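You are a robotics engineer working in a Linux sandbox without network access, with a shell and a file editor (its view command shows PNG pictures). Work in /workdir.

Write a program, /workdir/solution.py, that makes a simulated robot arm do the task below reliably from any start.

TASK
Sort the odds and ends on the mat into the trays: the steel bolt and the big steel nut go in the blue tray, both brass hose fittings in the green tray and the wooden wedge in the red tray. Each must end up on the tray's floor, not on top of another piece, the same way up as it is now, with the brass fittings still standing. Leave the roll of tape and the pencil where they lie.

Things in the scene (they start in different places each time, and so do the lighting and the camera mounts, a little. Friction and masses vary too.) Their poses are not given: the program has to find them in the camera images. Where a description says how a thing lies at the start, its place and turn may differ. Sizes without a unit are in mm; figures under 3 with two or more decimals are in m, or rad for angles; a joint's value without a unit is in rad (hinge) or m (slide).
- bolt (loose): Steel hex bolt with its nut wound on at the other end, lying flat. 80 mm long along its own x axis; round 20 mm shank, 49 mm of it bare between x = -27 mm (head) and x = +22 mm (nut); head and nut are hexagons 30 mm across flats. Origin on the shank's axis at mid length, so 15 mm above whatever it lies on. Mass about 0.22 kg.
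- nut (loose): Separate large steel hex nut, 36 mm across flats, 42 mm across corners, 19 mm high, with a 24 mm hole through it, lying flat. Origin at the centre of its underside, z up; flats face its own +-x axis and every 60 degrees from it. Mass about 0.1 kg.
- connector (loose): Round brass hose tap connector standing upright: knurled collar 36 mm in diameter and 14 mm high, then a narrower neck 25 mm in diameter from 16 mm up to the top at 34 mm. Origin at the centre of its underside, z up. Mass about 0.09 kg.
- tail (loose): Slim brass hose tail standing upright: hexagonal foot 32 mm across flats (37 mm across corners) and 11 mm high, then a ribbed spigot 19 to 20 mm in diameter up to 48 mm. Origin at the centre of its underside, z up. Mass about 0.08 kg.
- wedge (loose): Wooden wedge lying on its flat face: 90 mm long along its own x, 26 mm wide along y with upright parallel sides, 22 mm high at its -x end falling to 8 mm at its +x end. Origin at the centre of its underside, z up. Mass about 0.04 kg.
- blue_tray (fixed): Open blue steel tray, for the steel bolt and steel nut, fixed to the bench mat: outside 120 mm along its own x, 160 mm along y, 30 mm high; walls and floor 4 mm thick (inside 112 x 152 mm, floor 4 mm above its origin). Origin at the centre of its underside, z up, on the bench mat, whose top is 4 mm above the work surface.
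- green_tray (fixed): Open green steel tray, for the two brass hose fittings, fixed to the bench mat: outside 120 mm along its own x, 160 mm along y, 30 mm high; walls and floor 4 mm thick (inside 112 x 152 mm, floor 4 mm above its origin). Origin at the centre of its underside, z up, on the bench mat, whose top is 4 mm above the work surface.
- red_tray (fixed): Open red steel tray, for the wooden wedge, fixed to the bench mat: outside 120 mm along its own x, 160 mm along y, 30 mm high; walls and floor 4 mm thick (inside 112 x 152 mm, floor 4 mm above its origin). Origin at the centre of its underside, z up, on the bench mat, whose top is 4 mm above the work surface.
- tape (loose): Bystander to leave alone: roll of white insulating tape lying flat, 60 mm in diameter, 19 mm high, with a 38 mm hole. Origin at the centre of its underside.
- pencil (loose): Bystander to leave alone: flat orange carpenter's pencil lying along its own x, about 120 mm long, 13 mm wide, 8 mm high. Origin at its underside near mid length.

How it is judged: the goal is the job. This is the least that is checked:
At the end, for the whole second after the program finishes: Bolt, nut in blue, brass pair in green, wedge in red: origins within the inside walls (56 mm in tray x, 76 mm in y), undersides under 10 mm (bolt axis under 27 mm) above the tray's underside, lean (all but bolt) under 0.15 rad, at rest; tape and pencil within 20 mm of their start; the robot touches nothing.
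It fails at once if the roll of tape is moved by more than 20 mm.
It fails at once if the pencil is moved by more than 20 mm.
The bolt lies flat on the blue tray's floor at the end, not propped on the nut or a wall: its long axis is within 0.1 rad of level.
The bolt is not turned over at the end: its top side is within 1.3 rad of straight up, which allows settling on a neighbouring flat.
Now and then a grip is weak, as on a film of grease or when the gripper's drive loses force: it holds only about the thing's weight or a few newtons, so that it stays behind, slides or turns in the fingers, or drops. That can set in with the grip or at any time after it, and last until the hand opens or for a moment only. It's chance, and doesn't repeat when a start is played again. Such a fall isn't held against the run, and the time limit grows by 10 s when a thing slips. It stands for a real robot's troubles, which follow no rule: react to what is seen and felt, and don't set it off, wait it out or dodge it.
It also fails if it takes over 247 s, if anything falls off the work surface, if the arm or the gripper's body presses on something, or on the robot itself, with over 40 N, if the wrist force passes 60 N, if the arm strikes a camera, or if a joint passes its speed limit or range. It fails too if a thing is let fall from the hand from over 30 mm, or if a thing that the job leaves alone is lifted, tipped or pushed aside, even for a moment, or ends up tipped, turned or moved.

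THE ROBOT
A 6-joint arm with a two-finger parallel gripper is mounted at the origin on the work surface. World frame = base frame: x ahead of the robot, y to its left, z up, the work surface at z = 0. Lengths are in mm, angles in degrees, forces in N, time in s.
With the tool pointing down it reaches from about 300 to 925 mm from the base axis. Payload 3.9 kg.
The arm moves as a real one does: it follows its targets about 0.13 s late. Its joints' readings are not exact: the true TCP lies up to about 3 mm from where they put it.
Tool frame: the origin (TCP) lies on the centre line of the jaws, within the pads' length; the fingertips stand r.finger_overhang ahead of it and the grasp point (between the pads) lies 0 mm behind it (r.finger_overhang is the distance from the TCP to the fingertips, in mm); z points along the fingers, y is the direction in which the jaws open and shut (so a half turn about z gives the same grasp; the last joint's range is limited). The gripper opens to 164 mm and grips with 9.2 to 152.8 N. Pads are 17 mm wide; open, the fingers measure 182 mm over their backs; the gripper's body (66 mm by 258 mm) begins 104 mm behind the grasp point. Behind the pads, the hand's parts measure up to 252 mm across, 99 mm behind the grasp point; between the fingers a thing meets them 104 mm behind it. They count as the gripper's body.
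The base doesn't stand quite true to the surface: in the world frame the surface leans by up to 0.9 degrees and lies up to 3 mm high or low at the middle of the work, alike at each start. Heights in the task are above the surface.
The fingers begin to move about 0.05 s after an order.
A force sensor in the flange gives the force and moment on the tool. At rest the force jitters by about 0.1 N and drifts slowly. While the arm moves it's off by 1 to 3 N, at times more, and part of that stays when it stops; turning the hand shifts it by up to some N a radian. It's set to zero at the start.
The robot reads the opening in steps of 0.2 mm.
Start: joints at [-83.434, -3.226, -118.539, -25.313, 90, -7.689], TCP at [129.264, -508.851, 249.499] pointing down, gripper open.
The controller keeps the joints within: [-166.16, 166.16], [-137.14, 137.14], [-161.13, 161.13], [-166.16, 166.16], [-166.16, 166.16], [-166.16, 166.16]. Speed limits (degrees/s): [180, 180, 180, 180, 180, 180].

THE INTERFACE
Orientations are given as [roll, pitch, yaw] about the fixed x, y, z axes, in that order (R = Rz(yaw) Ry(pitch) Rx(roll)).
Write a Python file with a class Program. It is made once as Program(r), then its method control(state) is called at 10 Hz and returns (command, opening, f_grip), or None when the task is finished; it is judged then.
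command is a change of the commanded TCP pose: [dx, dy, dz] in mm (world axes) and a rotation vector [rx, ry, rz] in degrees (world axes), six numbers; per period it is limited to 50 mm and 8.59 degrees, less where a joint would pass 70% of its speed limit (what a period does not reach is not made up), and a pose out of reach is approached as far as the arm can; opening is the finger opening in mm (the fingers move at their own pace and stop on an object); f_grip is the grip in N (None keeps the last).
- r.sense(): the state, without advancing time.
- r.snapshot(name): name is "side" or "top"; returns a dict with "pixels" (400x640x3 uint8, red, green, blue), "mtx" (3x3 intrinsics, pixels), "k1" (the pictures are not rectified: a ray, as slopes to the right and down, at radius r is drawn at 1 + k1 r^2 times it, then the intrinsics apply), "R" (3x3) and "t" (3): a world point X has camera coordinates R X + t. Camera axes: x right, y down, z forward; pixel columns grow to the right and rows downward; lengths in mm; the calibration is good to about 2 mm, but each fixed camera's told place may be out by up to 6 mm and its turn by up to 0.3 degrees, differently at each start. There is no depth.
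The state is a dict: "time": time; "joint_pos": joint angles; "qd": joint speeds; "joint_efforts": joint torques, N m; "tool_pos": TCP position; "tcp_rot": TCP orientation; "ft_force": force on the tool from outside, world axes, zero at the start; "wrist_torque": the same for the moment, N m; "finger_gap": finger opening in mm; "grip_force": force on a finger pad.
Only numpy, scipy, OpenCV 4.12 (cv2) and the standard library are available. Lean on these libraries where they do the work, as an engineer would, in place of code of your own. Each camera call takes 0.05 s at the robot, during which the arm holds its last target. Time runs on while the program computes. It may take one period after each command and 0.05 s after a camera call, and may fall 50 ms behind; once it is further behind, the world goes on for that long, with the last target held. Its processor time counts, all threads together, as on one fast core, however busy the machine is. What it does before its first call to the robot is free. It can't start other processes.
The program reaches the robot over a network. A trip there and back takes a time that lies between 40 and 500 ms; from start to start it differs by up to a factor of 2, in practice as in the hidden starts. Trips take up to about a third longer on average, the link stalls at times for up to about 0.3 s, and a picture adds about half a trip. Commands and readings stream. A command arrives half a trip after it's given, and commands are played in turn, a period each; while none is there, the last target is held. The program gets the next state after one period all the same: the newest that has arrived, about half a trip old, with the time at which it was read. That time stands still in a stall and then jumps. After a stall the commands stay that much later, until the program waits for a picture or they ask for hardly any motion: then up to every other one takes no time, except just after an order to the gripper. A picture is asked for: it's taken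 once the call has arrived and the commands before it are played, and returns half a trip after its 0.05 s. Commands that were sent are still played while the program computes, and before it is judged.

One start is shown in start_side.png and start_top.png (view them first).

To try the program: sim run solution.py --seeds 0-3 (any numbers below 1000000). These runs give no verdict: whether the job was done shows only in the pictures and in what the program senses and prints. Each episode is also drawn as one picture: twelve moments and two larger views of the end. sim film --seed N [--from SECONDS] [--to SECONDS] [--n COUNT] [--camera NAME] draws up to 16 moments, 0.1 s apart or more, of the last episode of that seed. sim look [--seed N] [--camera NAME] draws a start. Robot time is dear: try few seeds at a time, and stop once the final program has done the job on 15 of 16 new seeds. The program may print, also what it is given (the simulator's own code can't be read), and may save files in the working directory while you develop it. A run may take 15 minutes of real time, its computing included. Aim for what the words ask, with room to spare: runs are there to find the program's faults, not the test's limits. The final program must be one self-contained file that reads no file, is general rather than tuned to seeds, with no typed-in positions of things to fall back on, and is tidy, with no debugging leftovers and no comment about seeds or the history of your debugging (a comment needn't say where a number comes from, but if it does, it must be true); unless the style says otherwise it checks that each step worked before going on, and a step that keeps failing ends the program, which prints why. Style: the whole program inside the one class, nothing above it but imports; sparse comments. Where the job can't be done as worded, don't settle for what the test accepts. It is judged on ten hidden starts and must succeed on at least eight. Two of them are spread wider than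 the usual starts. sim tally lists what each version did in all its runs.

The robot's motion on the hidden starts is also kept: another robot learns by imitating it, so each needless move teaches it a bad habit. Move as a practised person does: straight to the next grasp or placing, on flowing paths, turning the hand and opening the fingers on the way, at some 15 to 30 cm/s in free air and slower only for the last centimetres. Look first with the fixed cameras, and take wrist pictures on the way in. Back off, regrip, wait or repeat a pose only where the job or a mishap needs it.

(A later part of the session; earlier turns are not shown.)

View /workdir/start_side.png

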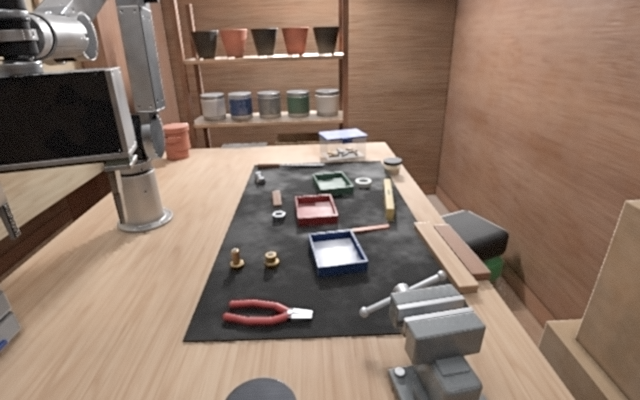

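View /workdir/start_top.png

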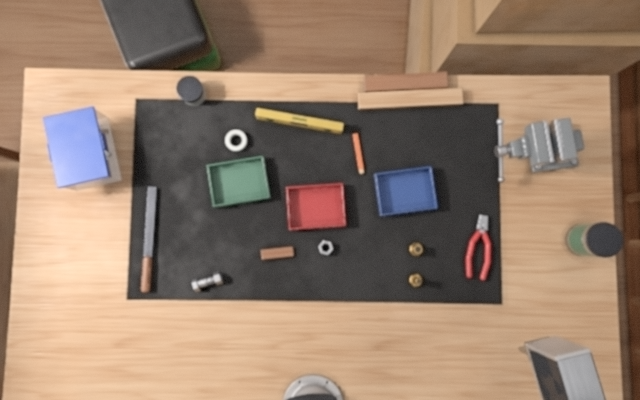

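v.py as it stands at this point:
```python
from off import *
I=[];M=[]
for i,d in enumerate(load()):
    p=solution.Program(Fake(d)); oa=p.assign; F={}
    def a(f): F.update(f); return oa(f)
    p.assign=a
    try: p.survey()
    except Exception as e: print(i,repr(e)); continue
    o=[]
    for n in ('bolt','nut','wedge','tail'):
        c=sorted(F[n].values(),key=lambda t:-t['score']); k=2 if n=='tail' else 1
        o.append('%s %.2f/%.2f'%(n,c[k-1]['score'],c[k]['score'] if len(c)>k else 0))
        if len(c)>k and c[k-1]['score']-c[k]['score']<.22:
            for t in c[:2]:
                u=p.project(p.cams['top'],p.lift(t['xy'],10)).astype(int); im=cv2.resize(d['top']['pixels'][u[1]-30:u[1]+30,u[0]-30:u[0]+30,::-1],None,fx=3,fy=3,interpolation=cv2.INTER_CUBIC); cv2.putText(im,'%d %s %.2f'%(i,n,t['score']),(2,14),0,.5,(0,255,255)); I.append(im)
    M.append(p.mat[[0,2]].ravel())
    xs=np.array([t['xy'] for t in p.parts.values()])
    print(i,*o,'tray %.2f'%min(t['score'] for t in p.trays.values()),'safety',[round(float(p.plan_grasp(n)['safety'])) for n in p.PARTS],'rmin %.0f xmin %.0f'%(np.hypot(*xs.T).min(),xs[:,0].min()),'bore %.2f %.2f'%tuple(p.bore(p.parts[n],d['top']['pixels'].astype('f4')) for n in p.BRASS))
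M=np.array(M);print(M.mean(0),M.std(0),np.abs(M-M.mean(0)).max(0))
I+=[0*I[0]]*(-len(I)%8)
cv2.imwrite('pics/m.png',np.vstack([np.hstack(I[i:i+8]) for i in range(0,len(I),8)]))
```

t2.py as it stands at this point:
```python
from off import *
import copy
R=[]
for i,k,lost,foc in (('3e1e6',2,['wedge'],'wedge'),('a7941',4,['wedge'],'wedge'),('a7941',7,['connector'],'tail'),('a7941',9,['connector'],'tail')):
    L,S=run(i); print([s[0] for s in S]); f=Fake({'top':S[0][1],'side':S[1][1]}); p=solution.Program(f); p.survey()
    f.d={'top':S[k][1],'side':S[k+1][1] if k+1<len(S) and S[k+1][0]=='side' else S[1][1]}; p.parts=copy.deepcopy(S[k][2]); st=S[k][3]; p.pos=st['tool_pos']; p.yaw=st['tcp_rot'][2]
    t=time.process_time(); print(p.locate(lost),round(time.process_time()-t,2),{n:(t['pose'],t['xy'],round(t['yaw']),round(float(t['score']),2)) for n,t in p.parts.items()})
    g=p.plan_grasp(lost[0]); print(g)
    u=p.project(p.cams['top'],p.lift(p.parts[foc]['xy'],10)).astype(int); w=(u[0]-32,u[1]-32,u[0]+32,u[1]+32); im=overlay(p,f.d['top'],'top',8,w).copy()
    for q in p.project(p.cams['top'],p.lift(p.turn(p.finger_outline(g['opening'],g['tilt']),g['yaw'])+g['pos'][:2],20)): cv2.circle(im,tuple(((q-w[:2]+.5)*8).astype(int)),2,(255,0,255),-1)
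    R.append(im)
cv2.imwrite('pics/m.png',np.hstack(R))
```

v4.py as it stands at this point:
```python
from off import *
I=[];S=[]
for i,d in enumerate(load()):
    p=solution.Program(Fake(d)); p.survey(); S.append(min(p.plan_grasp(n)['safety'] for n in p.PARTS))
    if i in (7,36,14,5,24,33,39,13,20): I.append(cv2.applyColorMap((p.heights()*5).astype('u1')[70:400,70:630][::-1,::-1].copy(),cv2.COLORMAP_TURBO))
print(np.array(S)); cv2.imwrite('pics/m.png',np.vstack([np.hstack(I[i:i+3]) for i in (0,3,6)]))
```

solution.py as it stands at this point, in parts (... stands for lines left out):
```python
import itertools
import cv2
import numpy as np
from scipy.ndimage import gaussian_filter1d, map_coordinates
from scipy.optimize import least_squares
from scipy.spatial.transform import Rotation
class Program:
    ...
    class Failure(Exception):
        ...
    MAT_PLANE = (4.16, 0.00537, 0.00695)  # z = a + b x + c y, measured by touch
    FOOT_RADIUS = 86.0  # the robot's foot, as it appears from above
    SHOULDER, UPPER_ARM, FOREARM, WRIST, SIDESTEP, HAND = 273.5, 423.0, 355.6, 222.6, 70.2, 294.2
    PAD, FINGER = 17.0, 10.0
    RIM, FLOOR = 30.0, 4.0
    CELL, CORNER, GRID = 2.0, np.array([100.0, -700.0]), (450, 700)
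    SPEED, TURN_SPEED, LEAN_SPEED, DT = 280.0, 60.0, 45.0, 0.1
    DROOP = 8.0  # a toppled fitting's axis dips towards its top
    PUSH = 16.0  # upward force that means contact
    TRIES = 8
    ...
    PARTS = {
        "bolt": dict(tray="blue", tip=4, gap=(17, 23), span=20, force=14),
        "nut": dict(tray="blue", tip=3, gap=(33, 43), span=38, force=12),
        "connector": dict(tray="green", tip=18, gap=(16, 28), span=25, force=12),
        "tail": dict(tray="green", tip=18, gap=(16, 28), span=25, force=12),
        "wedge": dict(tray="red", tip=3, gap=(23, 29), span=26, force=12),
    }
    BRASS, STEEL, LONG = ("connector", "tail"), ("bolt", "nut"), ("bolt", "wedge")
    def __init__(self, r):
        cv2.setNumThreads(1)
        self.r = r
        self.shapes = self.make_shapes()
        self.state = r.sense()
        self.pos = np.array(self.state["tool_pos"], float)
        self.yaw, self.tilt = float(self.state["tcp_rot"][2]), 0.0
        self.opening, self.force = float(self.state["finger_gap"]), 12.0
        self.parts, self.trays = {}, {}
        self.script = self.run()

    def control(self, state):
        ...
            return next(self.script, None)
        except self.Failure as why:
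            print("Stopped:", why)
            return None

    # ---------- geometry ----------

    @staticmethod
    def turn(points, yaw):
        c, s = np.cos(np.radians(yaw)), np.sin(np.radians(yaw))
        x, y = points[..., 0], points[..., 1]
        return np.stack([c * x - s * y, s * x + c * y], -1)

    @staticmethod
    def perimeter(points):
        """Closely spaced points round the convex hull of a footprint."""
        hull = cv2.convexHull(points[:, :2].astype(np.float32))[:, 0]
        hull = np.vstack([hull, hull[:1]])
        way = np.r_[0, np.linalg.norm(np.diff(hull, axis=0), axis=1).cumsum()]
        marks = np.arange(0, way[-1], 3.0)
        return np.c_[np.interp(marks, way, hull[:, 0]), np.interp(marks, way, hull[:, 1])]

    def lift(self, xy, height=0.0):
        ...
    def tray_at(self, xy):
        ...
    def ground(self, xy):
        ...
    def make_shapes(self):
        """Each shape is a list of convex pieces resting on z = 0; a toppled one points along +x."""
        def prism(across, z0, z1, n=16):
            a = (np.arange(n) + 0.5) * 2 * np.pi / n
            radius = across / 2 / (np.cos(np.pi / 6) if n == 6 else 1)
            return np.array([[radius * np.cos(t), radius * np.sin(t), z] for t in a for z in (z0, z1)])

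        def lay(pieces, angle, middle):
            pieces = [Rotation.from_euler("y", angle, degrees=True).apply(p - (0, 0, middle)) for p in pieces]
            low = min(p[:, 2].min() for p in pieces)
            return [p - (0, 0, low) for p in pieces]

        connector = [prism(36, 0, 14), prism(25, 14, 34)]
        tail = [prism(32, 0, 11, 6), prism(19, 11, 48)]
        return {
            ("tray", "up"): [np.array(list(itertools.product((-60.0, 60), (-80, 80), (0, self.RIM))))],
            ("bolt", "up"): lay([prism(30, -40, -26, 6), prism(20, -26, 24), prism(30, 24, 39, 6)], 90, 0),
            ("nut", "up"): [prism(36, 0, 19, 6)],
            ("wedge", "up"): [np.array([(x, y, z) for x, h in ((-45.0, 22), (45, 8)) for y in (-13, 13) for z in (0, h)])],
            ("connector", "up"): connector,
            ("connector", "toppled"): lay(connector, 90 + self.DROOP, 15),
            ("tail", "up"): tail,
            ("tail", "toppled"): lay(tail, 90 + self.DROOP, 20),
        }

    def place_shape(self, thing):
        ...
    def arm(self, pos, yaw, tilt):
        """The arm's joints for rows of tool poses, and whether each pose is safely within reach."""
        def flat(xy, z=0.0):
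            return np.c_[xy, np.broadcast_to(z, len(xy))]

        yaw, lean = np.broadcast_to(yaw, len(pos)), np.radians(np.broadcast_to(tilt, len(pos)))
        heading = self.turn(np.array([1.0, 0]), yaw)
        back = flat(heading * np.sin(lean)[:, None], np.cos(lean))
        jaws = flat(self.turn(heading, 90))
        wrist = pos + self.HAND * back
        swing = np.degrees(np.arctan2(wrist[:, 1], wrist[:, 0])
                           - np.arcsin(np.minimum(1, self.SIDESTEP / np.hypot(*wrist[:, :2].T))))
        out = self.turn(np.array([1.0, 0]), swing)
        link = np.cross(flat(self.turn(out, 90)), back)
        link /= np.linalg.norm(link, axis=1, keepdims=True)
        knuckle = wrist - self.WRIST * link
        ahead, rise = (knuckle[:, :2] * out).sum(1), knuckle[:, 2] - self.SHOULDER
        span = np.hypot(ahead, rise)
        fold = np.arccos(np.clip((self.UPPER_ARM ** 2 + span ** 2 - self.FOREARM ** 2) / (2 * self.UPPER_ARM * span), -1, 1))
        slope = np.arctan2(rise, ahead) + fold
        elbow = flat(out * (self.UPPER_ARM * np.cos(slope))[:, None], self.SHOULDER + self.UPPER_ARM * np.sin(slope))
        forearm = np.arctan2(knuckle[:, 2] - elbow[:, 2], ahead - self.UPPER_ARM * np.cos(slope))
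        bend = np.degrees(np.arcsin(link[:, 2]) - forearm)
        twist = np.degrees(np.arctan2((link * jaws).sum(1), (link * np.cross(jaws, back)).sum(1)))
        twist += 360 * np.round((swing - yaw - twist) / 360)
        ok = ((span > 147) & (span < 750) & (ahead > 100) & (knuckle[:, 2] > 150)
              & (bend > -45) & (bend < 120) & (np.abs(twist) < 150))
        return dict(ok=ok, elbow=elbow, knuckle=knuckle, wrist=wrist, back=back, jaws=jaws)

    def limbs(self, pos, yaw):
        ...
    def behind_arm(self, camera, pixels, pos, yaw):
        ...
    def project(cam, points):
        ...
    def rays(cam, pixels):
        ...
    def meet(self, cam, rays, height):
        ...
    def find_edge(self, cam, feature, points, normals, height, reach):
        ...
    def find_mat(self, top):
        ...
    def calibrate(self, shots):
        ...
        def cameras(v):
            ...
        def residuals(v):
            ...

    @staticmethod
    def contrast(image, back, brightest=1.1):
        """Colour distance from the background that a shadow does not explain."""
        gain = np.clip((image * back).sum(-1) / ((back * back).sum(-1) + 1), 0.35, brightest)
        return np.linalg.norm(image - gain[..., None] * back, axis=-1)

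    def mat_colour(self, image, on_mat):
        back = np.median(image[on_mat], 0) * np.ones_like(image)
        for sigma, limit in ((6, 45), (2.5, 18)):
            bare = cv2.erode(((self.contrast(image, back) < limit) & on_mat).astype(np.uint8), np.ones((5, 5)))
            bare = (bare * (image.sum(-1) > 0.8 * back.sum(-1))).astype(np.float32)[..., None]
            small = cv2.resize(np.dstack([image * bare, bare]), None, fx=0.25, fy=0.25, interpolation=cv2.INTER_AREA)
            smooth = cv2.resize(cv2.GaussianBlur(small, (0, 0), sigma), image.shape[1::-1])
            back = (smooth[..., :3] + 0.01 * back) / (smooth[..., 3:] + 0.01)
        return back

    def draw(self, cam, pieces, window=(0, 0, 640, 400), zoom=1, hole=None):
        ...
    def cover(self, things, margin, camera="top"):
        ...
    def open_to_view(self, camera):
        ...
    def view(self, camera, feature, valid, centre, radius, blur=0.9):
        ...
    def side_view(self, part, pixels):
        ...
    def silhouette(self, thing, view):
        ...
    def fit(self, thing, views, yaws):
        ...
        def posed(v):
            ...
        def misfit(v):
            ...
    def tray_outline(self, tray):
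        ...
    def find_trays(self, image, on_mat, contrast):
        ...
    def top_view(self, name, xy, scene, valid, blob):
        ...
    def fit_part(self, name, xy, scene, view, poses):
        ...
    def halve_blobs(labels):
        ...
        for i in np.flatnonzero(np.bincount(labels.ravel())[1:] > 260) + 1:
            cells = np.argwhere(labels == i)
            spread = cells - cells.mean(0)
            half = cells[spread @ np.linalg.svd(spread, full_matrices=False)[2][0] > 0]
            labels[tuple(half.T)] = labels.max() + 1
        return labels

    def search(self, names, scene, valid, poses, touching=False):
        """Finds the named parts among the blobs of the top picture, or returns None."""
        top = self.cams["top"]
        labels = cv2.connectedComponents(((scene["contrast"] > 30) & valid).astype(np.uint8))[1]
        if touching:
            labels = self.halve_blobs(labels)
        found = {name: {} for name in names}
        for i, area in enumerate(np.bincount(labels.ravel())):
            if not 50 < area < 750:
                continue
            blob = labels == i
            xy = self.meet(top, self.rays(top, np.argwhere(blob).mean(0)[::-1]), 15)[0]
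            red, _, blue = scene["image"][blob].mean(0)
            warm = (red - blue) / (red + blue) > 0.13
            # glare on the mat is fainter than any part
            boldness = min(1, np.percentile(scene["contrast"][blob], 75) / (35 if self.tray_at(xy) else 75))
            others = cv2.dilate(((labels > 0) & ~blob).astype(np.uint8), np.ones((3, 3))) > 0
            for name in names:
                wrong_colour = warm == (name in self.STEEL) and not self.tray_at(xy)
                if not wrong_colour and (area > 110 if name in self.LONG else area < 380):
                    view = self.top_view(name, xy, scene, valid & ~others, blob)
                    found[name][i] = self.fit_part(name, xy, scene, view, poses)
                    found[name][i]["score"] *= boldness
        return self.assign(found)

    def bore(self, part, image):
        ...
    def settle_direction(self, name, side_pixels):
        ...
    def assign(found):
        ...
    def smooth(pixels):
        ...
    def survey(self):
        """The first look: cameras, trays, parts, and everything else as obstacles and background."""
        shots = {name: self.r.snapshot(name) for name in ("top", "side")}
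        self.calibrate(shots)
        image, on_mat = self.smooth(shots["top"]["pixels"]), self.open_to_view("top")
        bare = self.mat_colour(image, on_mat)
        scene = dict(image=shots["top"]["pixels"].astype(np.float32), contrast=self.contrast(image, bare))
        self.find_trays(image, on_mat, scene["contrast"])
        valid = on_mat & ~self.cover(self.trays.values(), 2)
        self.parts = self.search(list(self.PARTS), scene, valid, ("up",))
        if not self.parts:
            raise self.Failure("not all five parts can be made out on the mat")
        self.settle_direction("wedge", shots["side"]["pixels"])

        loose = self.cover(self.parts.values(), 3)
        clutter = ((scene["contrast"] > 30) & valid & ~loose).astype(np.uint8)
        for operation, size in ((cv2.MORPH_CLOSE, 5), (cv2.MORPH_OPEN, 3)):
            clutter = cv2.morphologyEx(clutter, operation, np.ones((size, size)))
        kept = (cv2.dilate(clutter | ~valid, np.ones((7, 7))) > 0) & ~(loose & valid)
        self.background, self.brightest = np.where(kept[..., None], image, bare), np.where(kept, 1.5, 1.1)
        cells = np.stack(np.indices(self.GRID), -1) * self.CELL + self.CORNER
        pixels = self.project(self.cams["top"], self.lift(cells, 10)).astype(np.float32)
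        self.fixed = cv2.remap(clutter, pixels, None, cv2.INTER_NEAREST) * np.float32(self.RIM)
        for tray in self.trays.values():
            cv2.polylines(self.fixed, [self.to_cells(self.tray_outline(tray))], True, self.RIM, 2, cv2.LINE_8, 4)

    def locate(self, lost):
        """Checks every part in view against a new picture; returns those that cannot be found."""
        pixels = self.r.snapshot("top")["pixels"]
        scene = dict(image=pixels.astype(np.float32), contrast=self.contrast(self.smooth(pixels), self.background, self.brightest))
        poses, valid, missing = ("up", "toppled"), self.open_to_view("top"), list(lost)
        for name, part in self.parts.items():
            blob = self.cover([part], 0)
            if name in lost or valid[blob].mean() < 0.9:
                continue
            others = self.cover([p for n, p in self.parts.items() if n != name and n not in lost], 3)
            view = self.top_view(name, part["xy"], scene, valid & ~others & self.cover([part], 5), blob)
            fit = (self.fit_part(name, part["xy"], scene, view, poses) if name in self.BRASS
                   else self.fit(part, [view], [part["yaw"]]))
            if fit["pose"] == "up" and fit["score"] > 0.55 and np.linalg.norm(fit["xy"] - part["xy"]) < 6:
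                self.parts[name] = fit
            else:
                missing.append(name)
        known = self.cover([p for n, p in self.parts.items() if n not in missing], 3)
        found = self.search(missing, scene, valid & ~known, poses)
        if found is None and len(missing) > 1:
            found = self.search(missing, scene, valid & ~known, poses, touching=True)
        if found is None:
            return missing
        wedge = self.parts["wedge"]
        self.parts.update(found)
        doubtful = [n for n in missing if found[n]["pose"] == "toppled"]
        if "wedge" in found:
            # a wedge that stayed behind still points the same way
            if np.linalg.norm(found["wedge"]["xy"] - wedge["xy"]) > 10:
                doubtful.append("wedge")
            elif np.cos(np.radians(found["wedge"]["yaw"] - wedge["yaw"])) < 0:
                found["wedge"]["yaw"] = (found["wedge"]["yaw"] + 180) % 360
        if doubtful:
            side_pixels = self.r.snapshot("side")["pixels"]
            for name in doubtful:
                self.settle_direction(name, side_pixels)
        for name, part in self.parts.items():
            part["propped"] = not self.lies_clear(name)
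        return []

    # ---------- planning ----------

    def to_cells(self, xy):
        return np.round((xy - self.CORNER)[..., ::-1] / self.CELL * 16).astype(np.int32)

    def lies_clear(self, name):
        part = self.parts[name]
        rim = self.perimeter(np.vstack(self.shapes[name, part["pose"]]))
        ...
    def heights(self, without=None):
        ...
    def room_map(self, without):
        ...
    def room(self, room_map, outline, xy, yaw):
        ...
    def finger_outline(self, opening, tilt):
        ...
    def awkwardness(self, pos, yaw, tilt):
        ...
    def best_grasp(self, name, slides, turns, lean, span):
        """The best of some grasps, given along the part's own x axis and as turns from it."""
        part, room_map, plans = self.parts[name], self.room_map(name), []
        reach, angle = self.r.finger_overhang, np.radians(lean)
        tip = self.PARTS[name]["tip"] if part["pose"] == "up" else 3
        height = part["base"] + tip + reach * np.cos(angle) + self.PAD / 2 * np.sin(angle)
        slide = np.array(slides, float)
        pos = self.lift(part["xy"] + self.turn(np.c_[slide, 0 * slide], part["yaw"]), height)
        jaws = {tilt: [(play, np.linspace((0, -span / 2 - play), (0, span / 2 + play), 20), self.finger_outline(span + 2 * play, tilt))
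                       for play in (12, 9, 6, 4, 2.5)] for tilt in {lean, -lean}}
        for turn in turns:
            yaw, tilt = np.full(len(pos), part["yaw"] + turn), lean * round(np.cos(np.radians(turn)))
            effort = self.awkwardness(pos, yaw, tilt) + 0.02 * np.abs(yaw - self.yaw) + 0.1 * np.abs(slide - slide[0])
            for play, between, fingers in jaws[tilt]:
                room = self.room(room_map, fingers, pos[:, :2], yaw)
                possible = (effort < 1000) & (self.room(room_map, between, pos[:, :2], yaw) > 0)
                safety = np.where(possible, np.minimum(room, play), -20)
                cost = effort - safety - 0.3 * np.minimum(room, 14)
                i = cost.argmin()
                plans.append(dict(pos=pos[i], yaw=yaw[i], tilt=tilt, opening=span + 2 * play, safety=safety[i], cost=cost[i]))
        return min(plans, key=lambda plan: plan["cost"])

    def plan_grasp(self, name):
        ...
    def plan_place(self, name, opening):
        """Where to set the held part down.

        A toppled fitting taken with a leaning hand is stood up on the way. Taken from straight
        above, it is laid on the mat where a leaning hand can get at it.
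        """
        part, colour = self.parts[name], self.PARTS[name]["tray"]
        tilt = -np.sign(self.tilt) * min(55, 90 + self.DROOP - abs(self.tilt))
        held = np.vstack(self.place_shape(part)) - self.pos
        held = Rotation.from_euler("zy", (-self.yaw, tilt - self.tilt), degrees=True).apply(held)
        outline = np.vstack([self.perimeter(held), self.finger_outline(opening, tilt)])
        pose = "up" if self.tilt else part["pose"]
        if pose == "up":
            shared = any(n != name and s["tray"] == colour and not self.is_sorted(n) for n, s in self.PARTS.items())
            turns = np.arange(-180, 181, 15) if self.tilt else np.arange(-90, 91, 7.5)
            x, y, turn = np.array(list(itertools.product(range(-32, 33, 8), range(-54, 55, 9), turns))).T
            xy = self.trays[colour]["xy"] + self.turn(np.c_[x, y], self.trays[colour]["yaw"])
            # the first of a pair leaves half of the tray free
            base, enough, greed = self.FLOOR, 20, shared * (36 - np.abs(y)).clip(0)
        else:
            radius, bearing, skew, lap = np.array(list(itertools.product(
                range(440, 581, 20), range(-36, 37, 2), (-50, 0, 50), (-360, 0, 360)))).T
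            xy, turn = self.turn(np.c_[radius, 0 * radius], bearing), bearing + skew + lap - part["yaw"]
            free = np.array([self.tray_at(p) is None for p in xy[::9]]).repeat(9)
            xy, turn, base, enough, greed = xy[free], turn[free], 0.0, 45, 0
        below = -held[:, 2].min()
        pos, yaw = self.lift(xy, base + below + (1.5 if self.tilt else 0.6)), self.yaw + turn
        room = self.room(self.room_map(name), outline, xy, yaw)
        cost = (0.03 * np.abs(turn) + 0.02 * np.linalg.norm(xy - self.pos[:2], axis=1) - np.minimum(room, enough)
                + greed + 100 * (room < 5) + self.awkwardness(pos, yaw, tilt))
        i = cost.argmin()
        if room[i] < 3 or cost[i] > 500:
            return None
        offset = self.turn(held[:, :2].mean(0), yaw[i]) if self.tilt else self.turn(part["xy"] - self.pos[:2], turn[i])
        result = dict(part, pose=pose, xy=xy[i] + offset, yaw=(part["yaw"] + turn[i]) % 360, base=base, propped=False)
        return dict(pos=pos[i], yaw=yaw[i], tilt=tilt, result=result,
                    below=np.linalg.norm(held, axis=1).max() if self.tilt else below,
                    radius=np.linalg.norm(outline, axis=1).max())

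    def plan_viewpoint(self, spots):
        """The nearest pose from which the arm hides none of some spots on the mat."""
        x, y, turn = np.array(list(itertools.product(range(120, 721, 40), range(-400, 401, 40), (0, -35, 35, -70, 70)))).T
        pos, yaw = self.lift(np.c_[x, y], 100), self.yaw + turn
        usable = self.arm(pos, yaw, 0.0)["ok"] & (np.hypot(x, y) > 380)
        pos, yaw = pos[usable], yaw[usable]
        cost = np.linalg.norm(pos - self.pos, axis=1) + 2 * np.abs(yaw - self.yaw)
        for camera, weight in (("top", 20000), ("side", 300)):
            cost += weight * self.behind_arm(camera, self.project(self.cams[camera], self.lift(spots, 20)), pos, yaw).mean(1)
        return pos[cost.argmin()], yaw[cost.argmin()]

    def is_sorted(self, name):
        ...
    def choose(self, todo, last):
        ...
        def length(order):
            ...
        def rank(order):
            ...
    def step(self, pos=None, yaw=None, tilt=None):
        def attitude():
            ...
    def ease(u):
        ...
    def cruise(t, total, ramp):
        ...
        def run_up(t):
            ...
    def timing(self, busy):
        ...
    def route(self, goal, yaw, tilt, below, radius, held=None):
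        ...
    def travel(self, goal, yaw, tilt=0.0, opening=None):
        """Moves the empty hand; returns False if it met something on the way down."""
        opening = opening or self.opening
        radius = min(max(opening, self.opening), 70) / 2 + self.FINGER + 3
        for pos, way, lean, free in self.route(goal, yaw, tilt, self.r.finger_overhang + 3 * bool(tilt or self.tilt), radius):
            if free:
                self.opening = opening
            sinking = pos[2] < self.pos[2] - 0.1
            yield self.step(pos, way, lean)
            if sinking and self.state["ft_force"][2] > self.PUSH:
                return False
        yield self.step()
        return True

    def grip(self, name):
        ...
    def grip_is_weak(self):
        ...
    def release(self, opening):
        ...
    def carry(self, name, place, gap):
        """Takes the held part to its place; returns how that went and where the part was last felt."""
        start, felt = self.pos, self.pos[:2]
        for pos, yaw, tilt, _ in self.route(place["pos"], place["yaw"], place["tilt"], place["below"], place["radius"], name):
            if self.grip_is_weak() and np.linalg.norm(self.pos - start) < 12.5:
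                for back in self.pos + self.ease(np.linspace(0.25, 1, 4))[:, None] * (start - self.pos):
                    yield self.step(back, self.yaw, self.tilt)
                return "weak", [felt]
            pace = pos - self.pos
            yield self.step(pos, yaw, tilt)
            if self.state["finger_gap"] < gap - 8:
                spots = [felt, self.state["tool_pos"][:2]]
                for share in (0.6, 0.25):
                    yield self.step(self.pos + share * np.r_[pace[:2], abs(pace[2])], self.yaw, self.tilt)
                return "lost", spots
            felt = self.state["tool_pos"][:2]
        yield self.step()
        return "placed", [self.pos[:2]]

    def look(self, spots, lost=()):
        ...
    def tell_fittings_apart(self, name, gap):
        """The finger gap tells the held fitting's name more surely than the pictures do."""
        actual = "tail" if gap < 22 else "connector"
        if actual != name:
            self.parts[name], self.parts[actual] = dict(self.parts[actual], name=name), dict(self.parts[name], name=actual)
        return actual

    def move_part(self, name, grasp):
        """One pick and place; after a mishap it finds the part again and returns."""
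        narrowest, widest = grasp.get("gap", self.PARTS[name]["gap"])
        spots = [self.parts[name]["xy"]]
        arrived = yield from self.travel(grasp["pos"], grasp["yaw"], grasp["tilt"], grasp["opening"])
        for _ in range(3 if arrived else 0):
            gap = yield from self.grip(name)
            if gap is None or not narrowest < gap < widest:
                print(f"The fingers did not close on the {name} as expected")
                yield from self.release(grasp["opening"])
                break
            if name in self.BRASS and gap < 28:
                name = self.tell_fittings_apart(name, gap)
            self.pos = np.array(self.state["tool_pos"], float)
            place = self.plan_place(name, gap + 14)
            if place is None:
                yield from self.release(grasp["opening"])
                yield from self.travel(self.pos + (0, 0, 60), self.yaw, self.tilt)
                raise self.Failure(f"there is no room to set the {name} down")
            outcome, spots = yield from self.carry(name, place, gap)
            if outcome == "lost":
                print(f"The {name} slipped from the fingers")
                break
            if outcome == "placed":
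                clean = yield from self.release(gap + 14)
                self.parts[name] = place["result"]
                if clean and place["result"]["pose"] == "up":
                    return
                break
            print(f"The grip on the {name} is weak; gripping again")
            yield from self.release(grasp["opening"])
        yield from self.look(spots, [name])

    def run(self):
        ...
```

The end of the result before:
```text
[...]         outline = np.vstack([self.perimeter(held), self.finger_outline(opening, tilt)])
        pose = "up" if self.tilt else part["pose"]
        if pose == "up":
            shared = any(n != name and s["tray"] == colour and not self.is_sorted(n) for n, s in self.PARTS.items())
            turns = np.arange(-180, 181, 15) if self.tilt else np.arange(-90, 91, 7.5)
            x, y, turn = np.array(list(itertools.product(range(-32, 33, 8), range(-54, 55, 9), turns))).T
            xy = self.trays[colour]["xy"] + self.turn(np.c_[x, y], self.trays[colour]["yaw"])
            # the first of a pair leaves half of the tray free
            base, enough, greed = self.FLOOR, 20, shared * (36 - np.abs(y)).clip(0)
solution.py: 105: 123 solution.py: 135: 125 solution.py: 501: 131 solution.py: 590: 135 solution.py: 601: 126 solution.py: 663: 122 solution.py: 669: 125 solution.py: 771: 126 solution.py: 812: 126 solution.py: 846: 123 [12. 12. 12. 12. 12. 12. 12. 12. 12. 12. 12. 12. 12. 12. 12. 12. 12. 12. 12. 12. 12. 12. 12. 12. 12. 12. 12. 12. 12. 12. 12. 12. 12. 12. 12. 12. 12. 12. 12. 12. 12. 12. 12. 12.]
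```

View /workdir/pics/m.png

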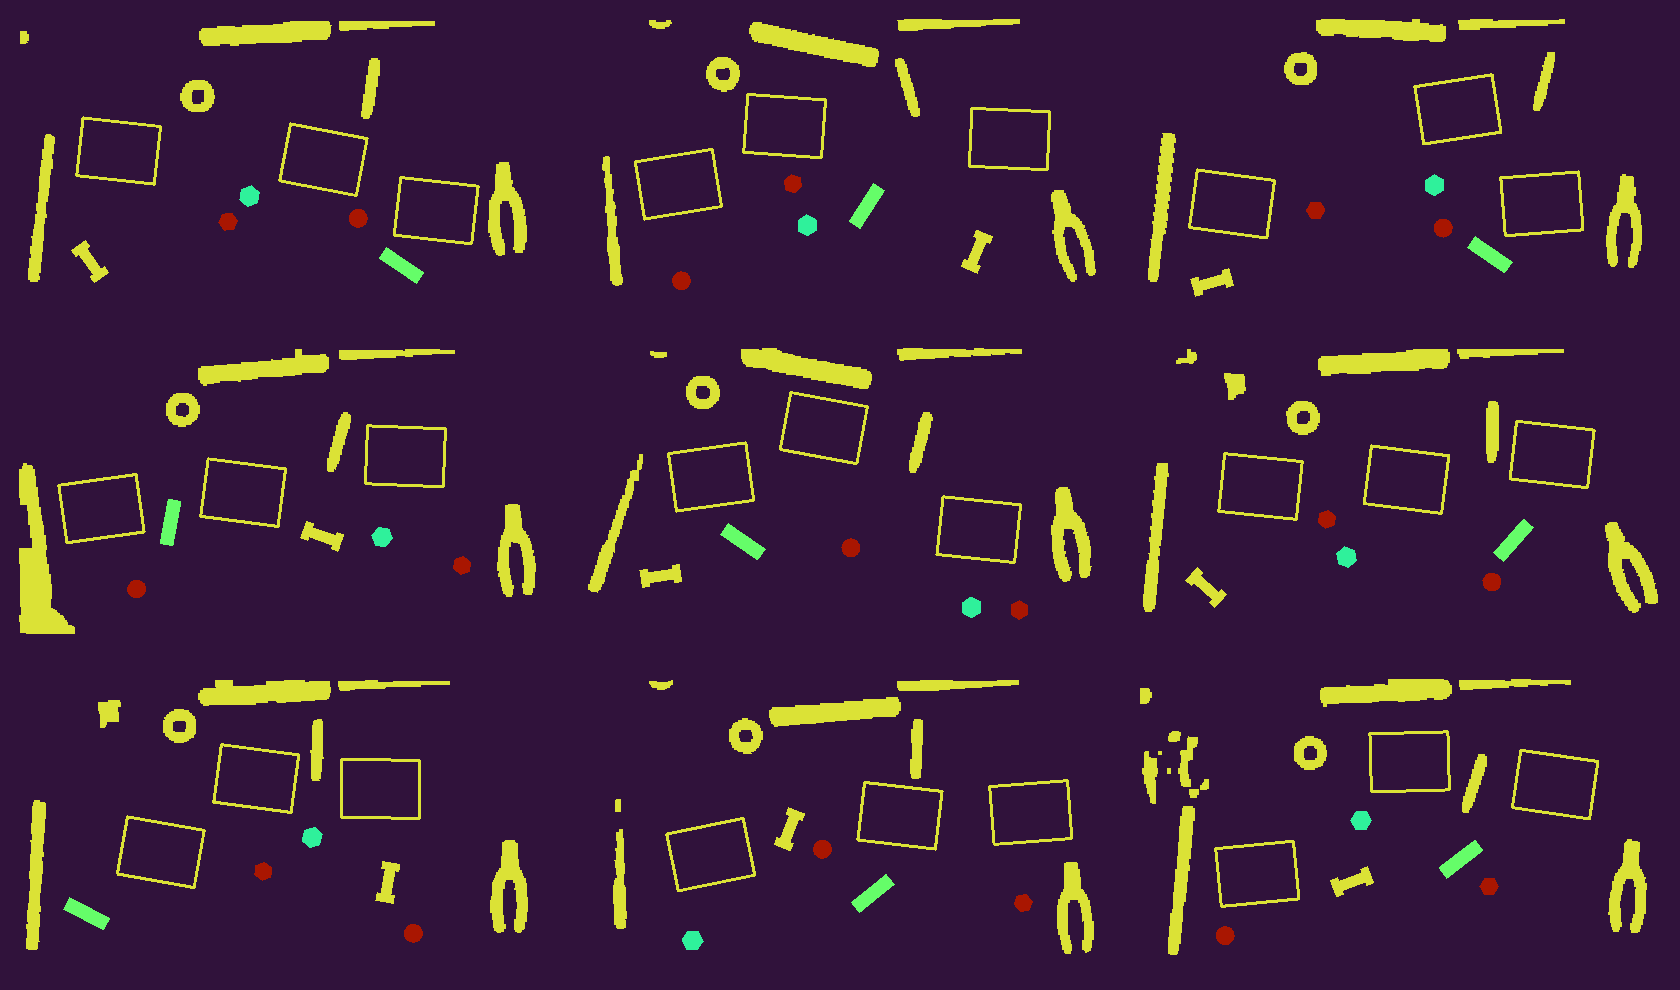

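```bash
cd /workdir; python3 - <<'E'
s=open('solution.py').read()
def sub(a,b):
    global s
    assert s.count(a)==1,a
    s=s.replace(a,b)
sub("((6, 45), (2.5, 18))","((6, 45), (2.5, 30), (2, 24), (2, 18))")
sub("    def mat_colour(self, image, on_mat):\n",'''    def mat_colour(self, image, on_mat):
        """The bare mat with its glare, filled in under the things that lie on it."""
''')
sub("poses, touching=False):","poses, level=30, touching=False):")
sub('(scene["contrast"] > 30) & valid).astype(np.uint8))[1]','(scene["contrast"] > level) & valid).astype(np.uint8))[1]')
sub('''        self.parts = self.search(list(self.PARTS), scene, valid, ("up",))
        if not self.parts:
            raise self.Failure("not all five parts can be made out on the mat")
''','''        options = [self.search(list(self.PARTS), scene, valid, ("up",))]
        if self.worst_score(options[0]) < 0.65:
            options.append(self.search(list(self.PARTS), scene, valid, ("up",), level=55))
        self.parts = max(options, key=self.worst_score)
        if not self.parts:
            raise self.Failure("not all five parts can be made out on the mat")
''')
sub('''    @staticmethod
    def smooth(''','''    @staticmethod
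    def worst_score(parts):
        return min(part["score"] for part in parts.values()) if parts else 0.0

    @staticmethod
    def smooth(''')
sub('''            ("wedge", "up"): [np.array([(x, y, z) for x, h in ((-45.0, 22), (45, 8)) for y in (-13, 13) for z in (0, h)])],
''','''            ("wedge", "up"): [np.array(wedge)],
''')
sub('''        connector = [prism''','''        wedge = [(x, y, z) for x, height in ((-45.0, 22), (45, 8)) for y in (-13, 13) for z in (0, height)]
        connector = [prism''')
sub('''        fold = np.arccos(np.clip((self.UPPER_ARM ** 2 + span ** 2 - self.FOREARM ** 2) / (2 * self.UPPER_ARM * span), -1, 1))
        slope = np.arctan2(rise, ahead) + fold
''','''        fold = (self.UPPER_ARM ** 2 + span ** 2 - self.FOREARM ** 2) / (2 * self.UPPER_ARM * span)
        slope = np.arctan2(rise, ahead) + np.arccos(np.clip(fold, -1, 1))
''')
sub('''        scene = dict(image=pixels.astype(np.float32), contrast=self.contrast(self.smooth(pixels), self.background, self.brightest))
''','''        contrast = self.contrast(self.smooth(pixels), self.background, self.brightest)
        scene = dict(image=pixels.astype(np.float32), contrast=contrast)
''')
sub('''        jaws = {tilt: [(play, np.linspace((0, -span / 2 - play), (0, span / 2 + play), 20), self.finger_outline(span + 2 * play, tilt))
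                       for play in (12, 9, 6, 4, 2.5)] for tilt in {lean, -lean}}
''','''        jaws = {tilt: [(play, self.finger_outline(span + 2 * play, tilt)) for play in (12, 9, 6, 4, 2.5)]
                for tilt in {lean, -lean}}
''')
sub('''            for play, between, fingers in jaws[tilt]:
''','''            for play, fingers in jaws[tilt]:
                opening = span + 2 * play
                between = np.linspace((0, -opening / 2), (0, opening / 2), 20)
''')
sub("opening=span + 2 * play, safety","opening=opening, safety")
sub('''        x, y, turn = np.array(list(itertools.product(range(120, 721, 40), range(-400, 401, 40), (0, -35, 35, -70, 70)))).T
''','''        x, y, turn = self.combinations(range(120, 721, 40), range(-400, 401, 40), (0, -35, 35, -70, 70))
''')
sub("np.array(list(itertools.product(range(-32, 33, 8), range(-54, 55, 9), turns))).T","self.combinations(range(-32, 33, 8), range(-54, 55, 9), turns)")
sub('''np.array(list(itertools.product(
                range(440, 581, 20), range(-36, 37, 2), (-50, 0, 50), (-360, 0, 360)))).T''','''self.combinations(
                range(440, 581, 20), range(-36, 37, 2), (-50, 0, 50), (-360, 0, 360))''')
sub('''    def to_cells(''','''    @staticmethod
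    def combinations(*choices):
        return np.array(list(itertools.product(*choices))).T

    def to_cells(''')
sub('''            cost += weight * self.behind_arm(camera, self.project(self.cams[camera], self.lift(spots, 20)), pos, yaw).mean(1)
''','''            pixels = self.project(self.cams[camera], self.lift(spots, 20))
            cost += weight * self.behind_arm(camera, pixels, pos, yaw).mean(1)
''')
sub('''        for pos, way, lean, free in self.route(goal, yaw, tilt, self.r.finger_overhang + 3 * bool(tilt or self.tilt), radius):
''','''        below = self.r.finger_overhang + 3 * bool(tilt or self.tilt)
        for pos, way, lean, free in self.route(goal, yaw, tilt, below, radius):
''')
sub('''        for pos, yaw, tilt, _ in self.route(place["pos"], place["yaw"], place["tilt"], place["below"], place["radius"], name):
''','''        route = self.route(place["pos"], place["yaw"], place["tilt"], place["below"], place["radius"], name)
        for pos, yaw, tilt, _ in route:
''')
sub('''            if name in self.BRASS and gap < 28:''','''            if name in self.BRASS and gap < 28:''')
sub('''self.parts[name], self.parts[actual] = dict(self.parts[actual], name=name), dict(self.parts[name], name=actual)''','''held, other = self.parts[name], self.parts[actual]
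            self.parts.update({actual: dict(held, name=actual), name: dict(other, name=name)})''')
sub("        self.opening, self.force = float","        self.opening, self.force = float")
open('solution.py','w').write(s)
E
awk 'length>120{print FNR": "length}' solution.py; python3 v.py | awk '{printf "%s %s %s %s %s | ", $1,$3,$5,$7,$9} NR%3==0{print ""}'; python3 v.py | tail -1; python3 t1.py | cut -c1-190; python3 t2.py | grep -c pos; python3 v4.py
```

View /workdir/pics/m.png

```text
0 0.86/0.27 0.85/0.26 0.99/0.73 0.94/0.34 | 1 0.79/0.27 0.82/0.26 0.99/0.69 0.94/0.35 | 2 0.86/0.28 0.84/0.27 0.99/0.75 0.93/0.36 | 
3 0.82/0.29 0.85/0.28 0.98/0.73 0.91/0.37 | 4 0.79/0.28 0.87/0.29 0.99/0.71 0.94/0.37 | 5 0.75/0.27 0.85/0.39 0.99/0.74 0.91/0.35 | 
6 0.76/0.29 0.87/0.27 0.98/0.67 0.90/0.29 | 7 0.81/0.46 0.83/0.57 0.99/0.77 0.92/0.33 | 8 0.92/0.28 0.79/0.26 0.98/0.73 0.93/0.34 | 
9 0.78/0.27 0.86/0.24 0.99/0.74 0.91/0.32 | 10 0.84/0.28 0.86/0.26 0.99/0.72 0.94/0.35 | 11 0.80/0.27 0.88/0.25 0.99/0.70 0.94/0.34 | 
12 0.87/0.29 0.86/0.27 0.98/0.71 0.94/0.36 | 13 0.83/0.27 0.84/0.26 0.99/0.68 0.90/0.34 | 14 0.80/0.29 0.88/0.27 0.99/0.75 0.95/0.35 | 
15 0.70/0.48 0.87/0.27 0.99/0.71 0.92/0.35 | 16 0.86/0.28 0.87/0.29 0.99/0.69 0.93/0.35 | 17 0.71/0.28 0.82/0.26 0.98/0.73 0.91/0.36 | 
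18 0.82/0.28 0.87/0.26 0.99/0.71 0.96/0.35 | 19 0.79/0.28 0.81/0.35 0.99/0.73 0.91/0.32 | 20 0.77/0.50 0.87/0.51 0.99/0.74 0.91/0.35 | 
21 0.86/0.28 0.81/0.53 0.99/0.71 0.94/0.31 | 22 0.72/0.28 0.86/0.29 0.99/0.69 0.95/0.34 | 23 0.72/0.27 0.85/0.25 0.99/0.70 0.93/0.34 | 
24 0.71/0.28 0.83/0.26 0.98/0.73 0.93/0.34 | 25 0.81/0.28 0.85/0.25 0.99/0.70 0.92/0.36 | 26 0.86/0.28 0.81/0.26 0.99/0.73 0.94/0.36 | 
27 0.84/0.28 0.81/0.25 0.99/0.74 0.92/0.35 | 28 0.82/0.27 0.87/0.25 0.99/0.72 0.92/0.33 | 29 0.75/0.41 0.85/0.18 0.99/0.69 0.92/0.34 | 
30 0.83/0.28 0.82/0.45 0.98/0.70 0.91/0.40 | 31 0.83/0.29 0.83/0.46 0.98/0.71 0.92/0.35 | 32 0.87/0.28 0.87/0.27 0.99/0.69 0.93/0.31 | 
33 0.82/0.28 0.83/0.27 0.99/0.74 0.94/0.31 | 34 0.83/0.37 0.85/0.26 0.99/0.71 0.93/0.33 | 35 0.83/0.29 0.84/0.25 0.99/0.71 0.94/0.34 | 
36 0.80/0.42 0.87/0.57 0.99/0.79 0.93/0.33 | 37 0.79/0.28 0.87/0.50 0.99/0.73 0.94/0.35 | 38 0.74/0.27 0.86/0.25 0.98/0.70 0.91/0.32 | 
39 0.79/0.27 0.87/0.47 0.99/0.73 0.94/0.34 | 40 0.78/0.28 0.84/0.25 0.98/0.72 0.95/0.31 | 41 0.78/0.27 0.88/0.29 0.99/0.71 0.93/0.34 | 
42 0.91/0.39 0.85/0.27 0.99/0.73 0.93/0.34 | 43 0.72/0.27 0.88/0.46 0.97/0.71 0.91/0.36 | [ -523.8 520.4] 1.1 1.6] | 
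[ 292.7 -523.8  858.9  520.4] [0.8 1.1 1.4 1.6] [1.7 2.5 2.8 4.5]
0e70f survey 0.50
[] 0.09110070999999986 {'bolt': ('up', 0.77, False), 'nut': ('up', 0.8, True), 'connector': ('up', 0.95, True), 'tail': ('up', 0.94, True), 'wedge': ('up', 0.97, True)}
0.058639904000000076
0.012 0.017 0.027 0.027 0.011 b1c95 survey 0.47
[] 0.08026223199999993 {'bolt': ('up', 0.87, False), 'nut': ('up', 0.85, False), 'connector': ('up', 0.96, False), 'tail': ('up', 0.97, False), 'wedge': ('up', 0.99, False)}
0.061634656999999926
0.009 0.013 0.023 0.024 0.009 bb1dc survey 0.47
[] 0.0799390510000002 {'bolt': ('up', 0.91, True), 'nut': ('up', 0.8, True), 'connector': ('up', 0.94, True), 'tail': ('up', 0.95, True), 'wedge': ('up', 0.97, True)}
0.04053089200000004
0.011 0.017 0.027 0.025 0.009 d9099 survey 0.41
[] 0.06691861099999974 {'bolt': ('up', 0.93, True), 'nut': ('up', 0.8, True), 'connector': ('up', 0.97, True), 'tail': ('up', 0.96, True), 'wedge': ('up', 0.97, True)}
0.04227288199999979
0.008 0.012 0.022 0.023 0.008 
4
[12.  12.  12.  12.  12.  12.  12.  12.  12.  12.  12.  12.  12.  11.9 12.  12.  12.  12.  12.  12.  12.  12.  12.  12.  12.  12.  12.  12.  12.  12.  12.  12.  12.  12.  12.  12.  12.  12.  12.
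 12.  12.  12.  12.  12. ]
Traceback (most recent call last):
  File "/workdir/t1.py", line 22, in <module>
    cv2.imwrite('pics/m2.png',np.vstack([np.hstack(W[:6]),np.hstack(W[6:])]))
                              ~~~~~~~~~^^^^^^^^^^^^^^^^^^^^^^^^^^^^^^^^^^^^^
ValueError: all the input array dimensions except for the concatenation axis must match exactly, but along dimension 1, the array at index 0 has size 1872 and the array at index 1 has size 11856
```

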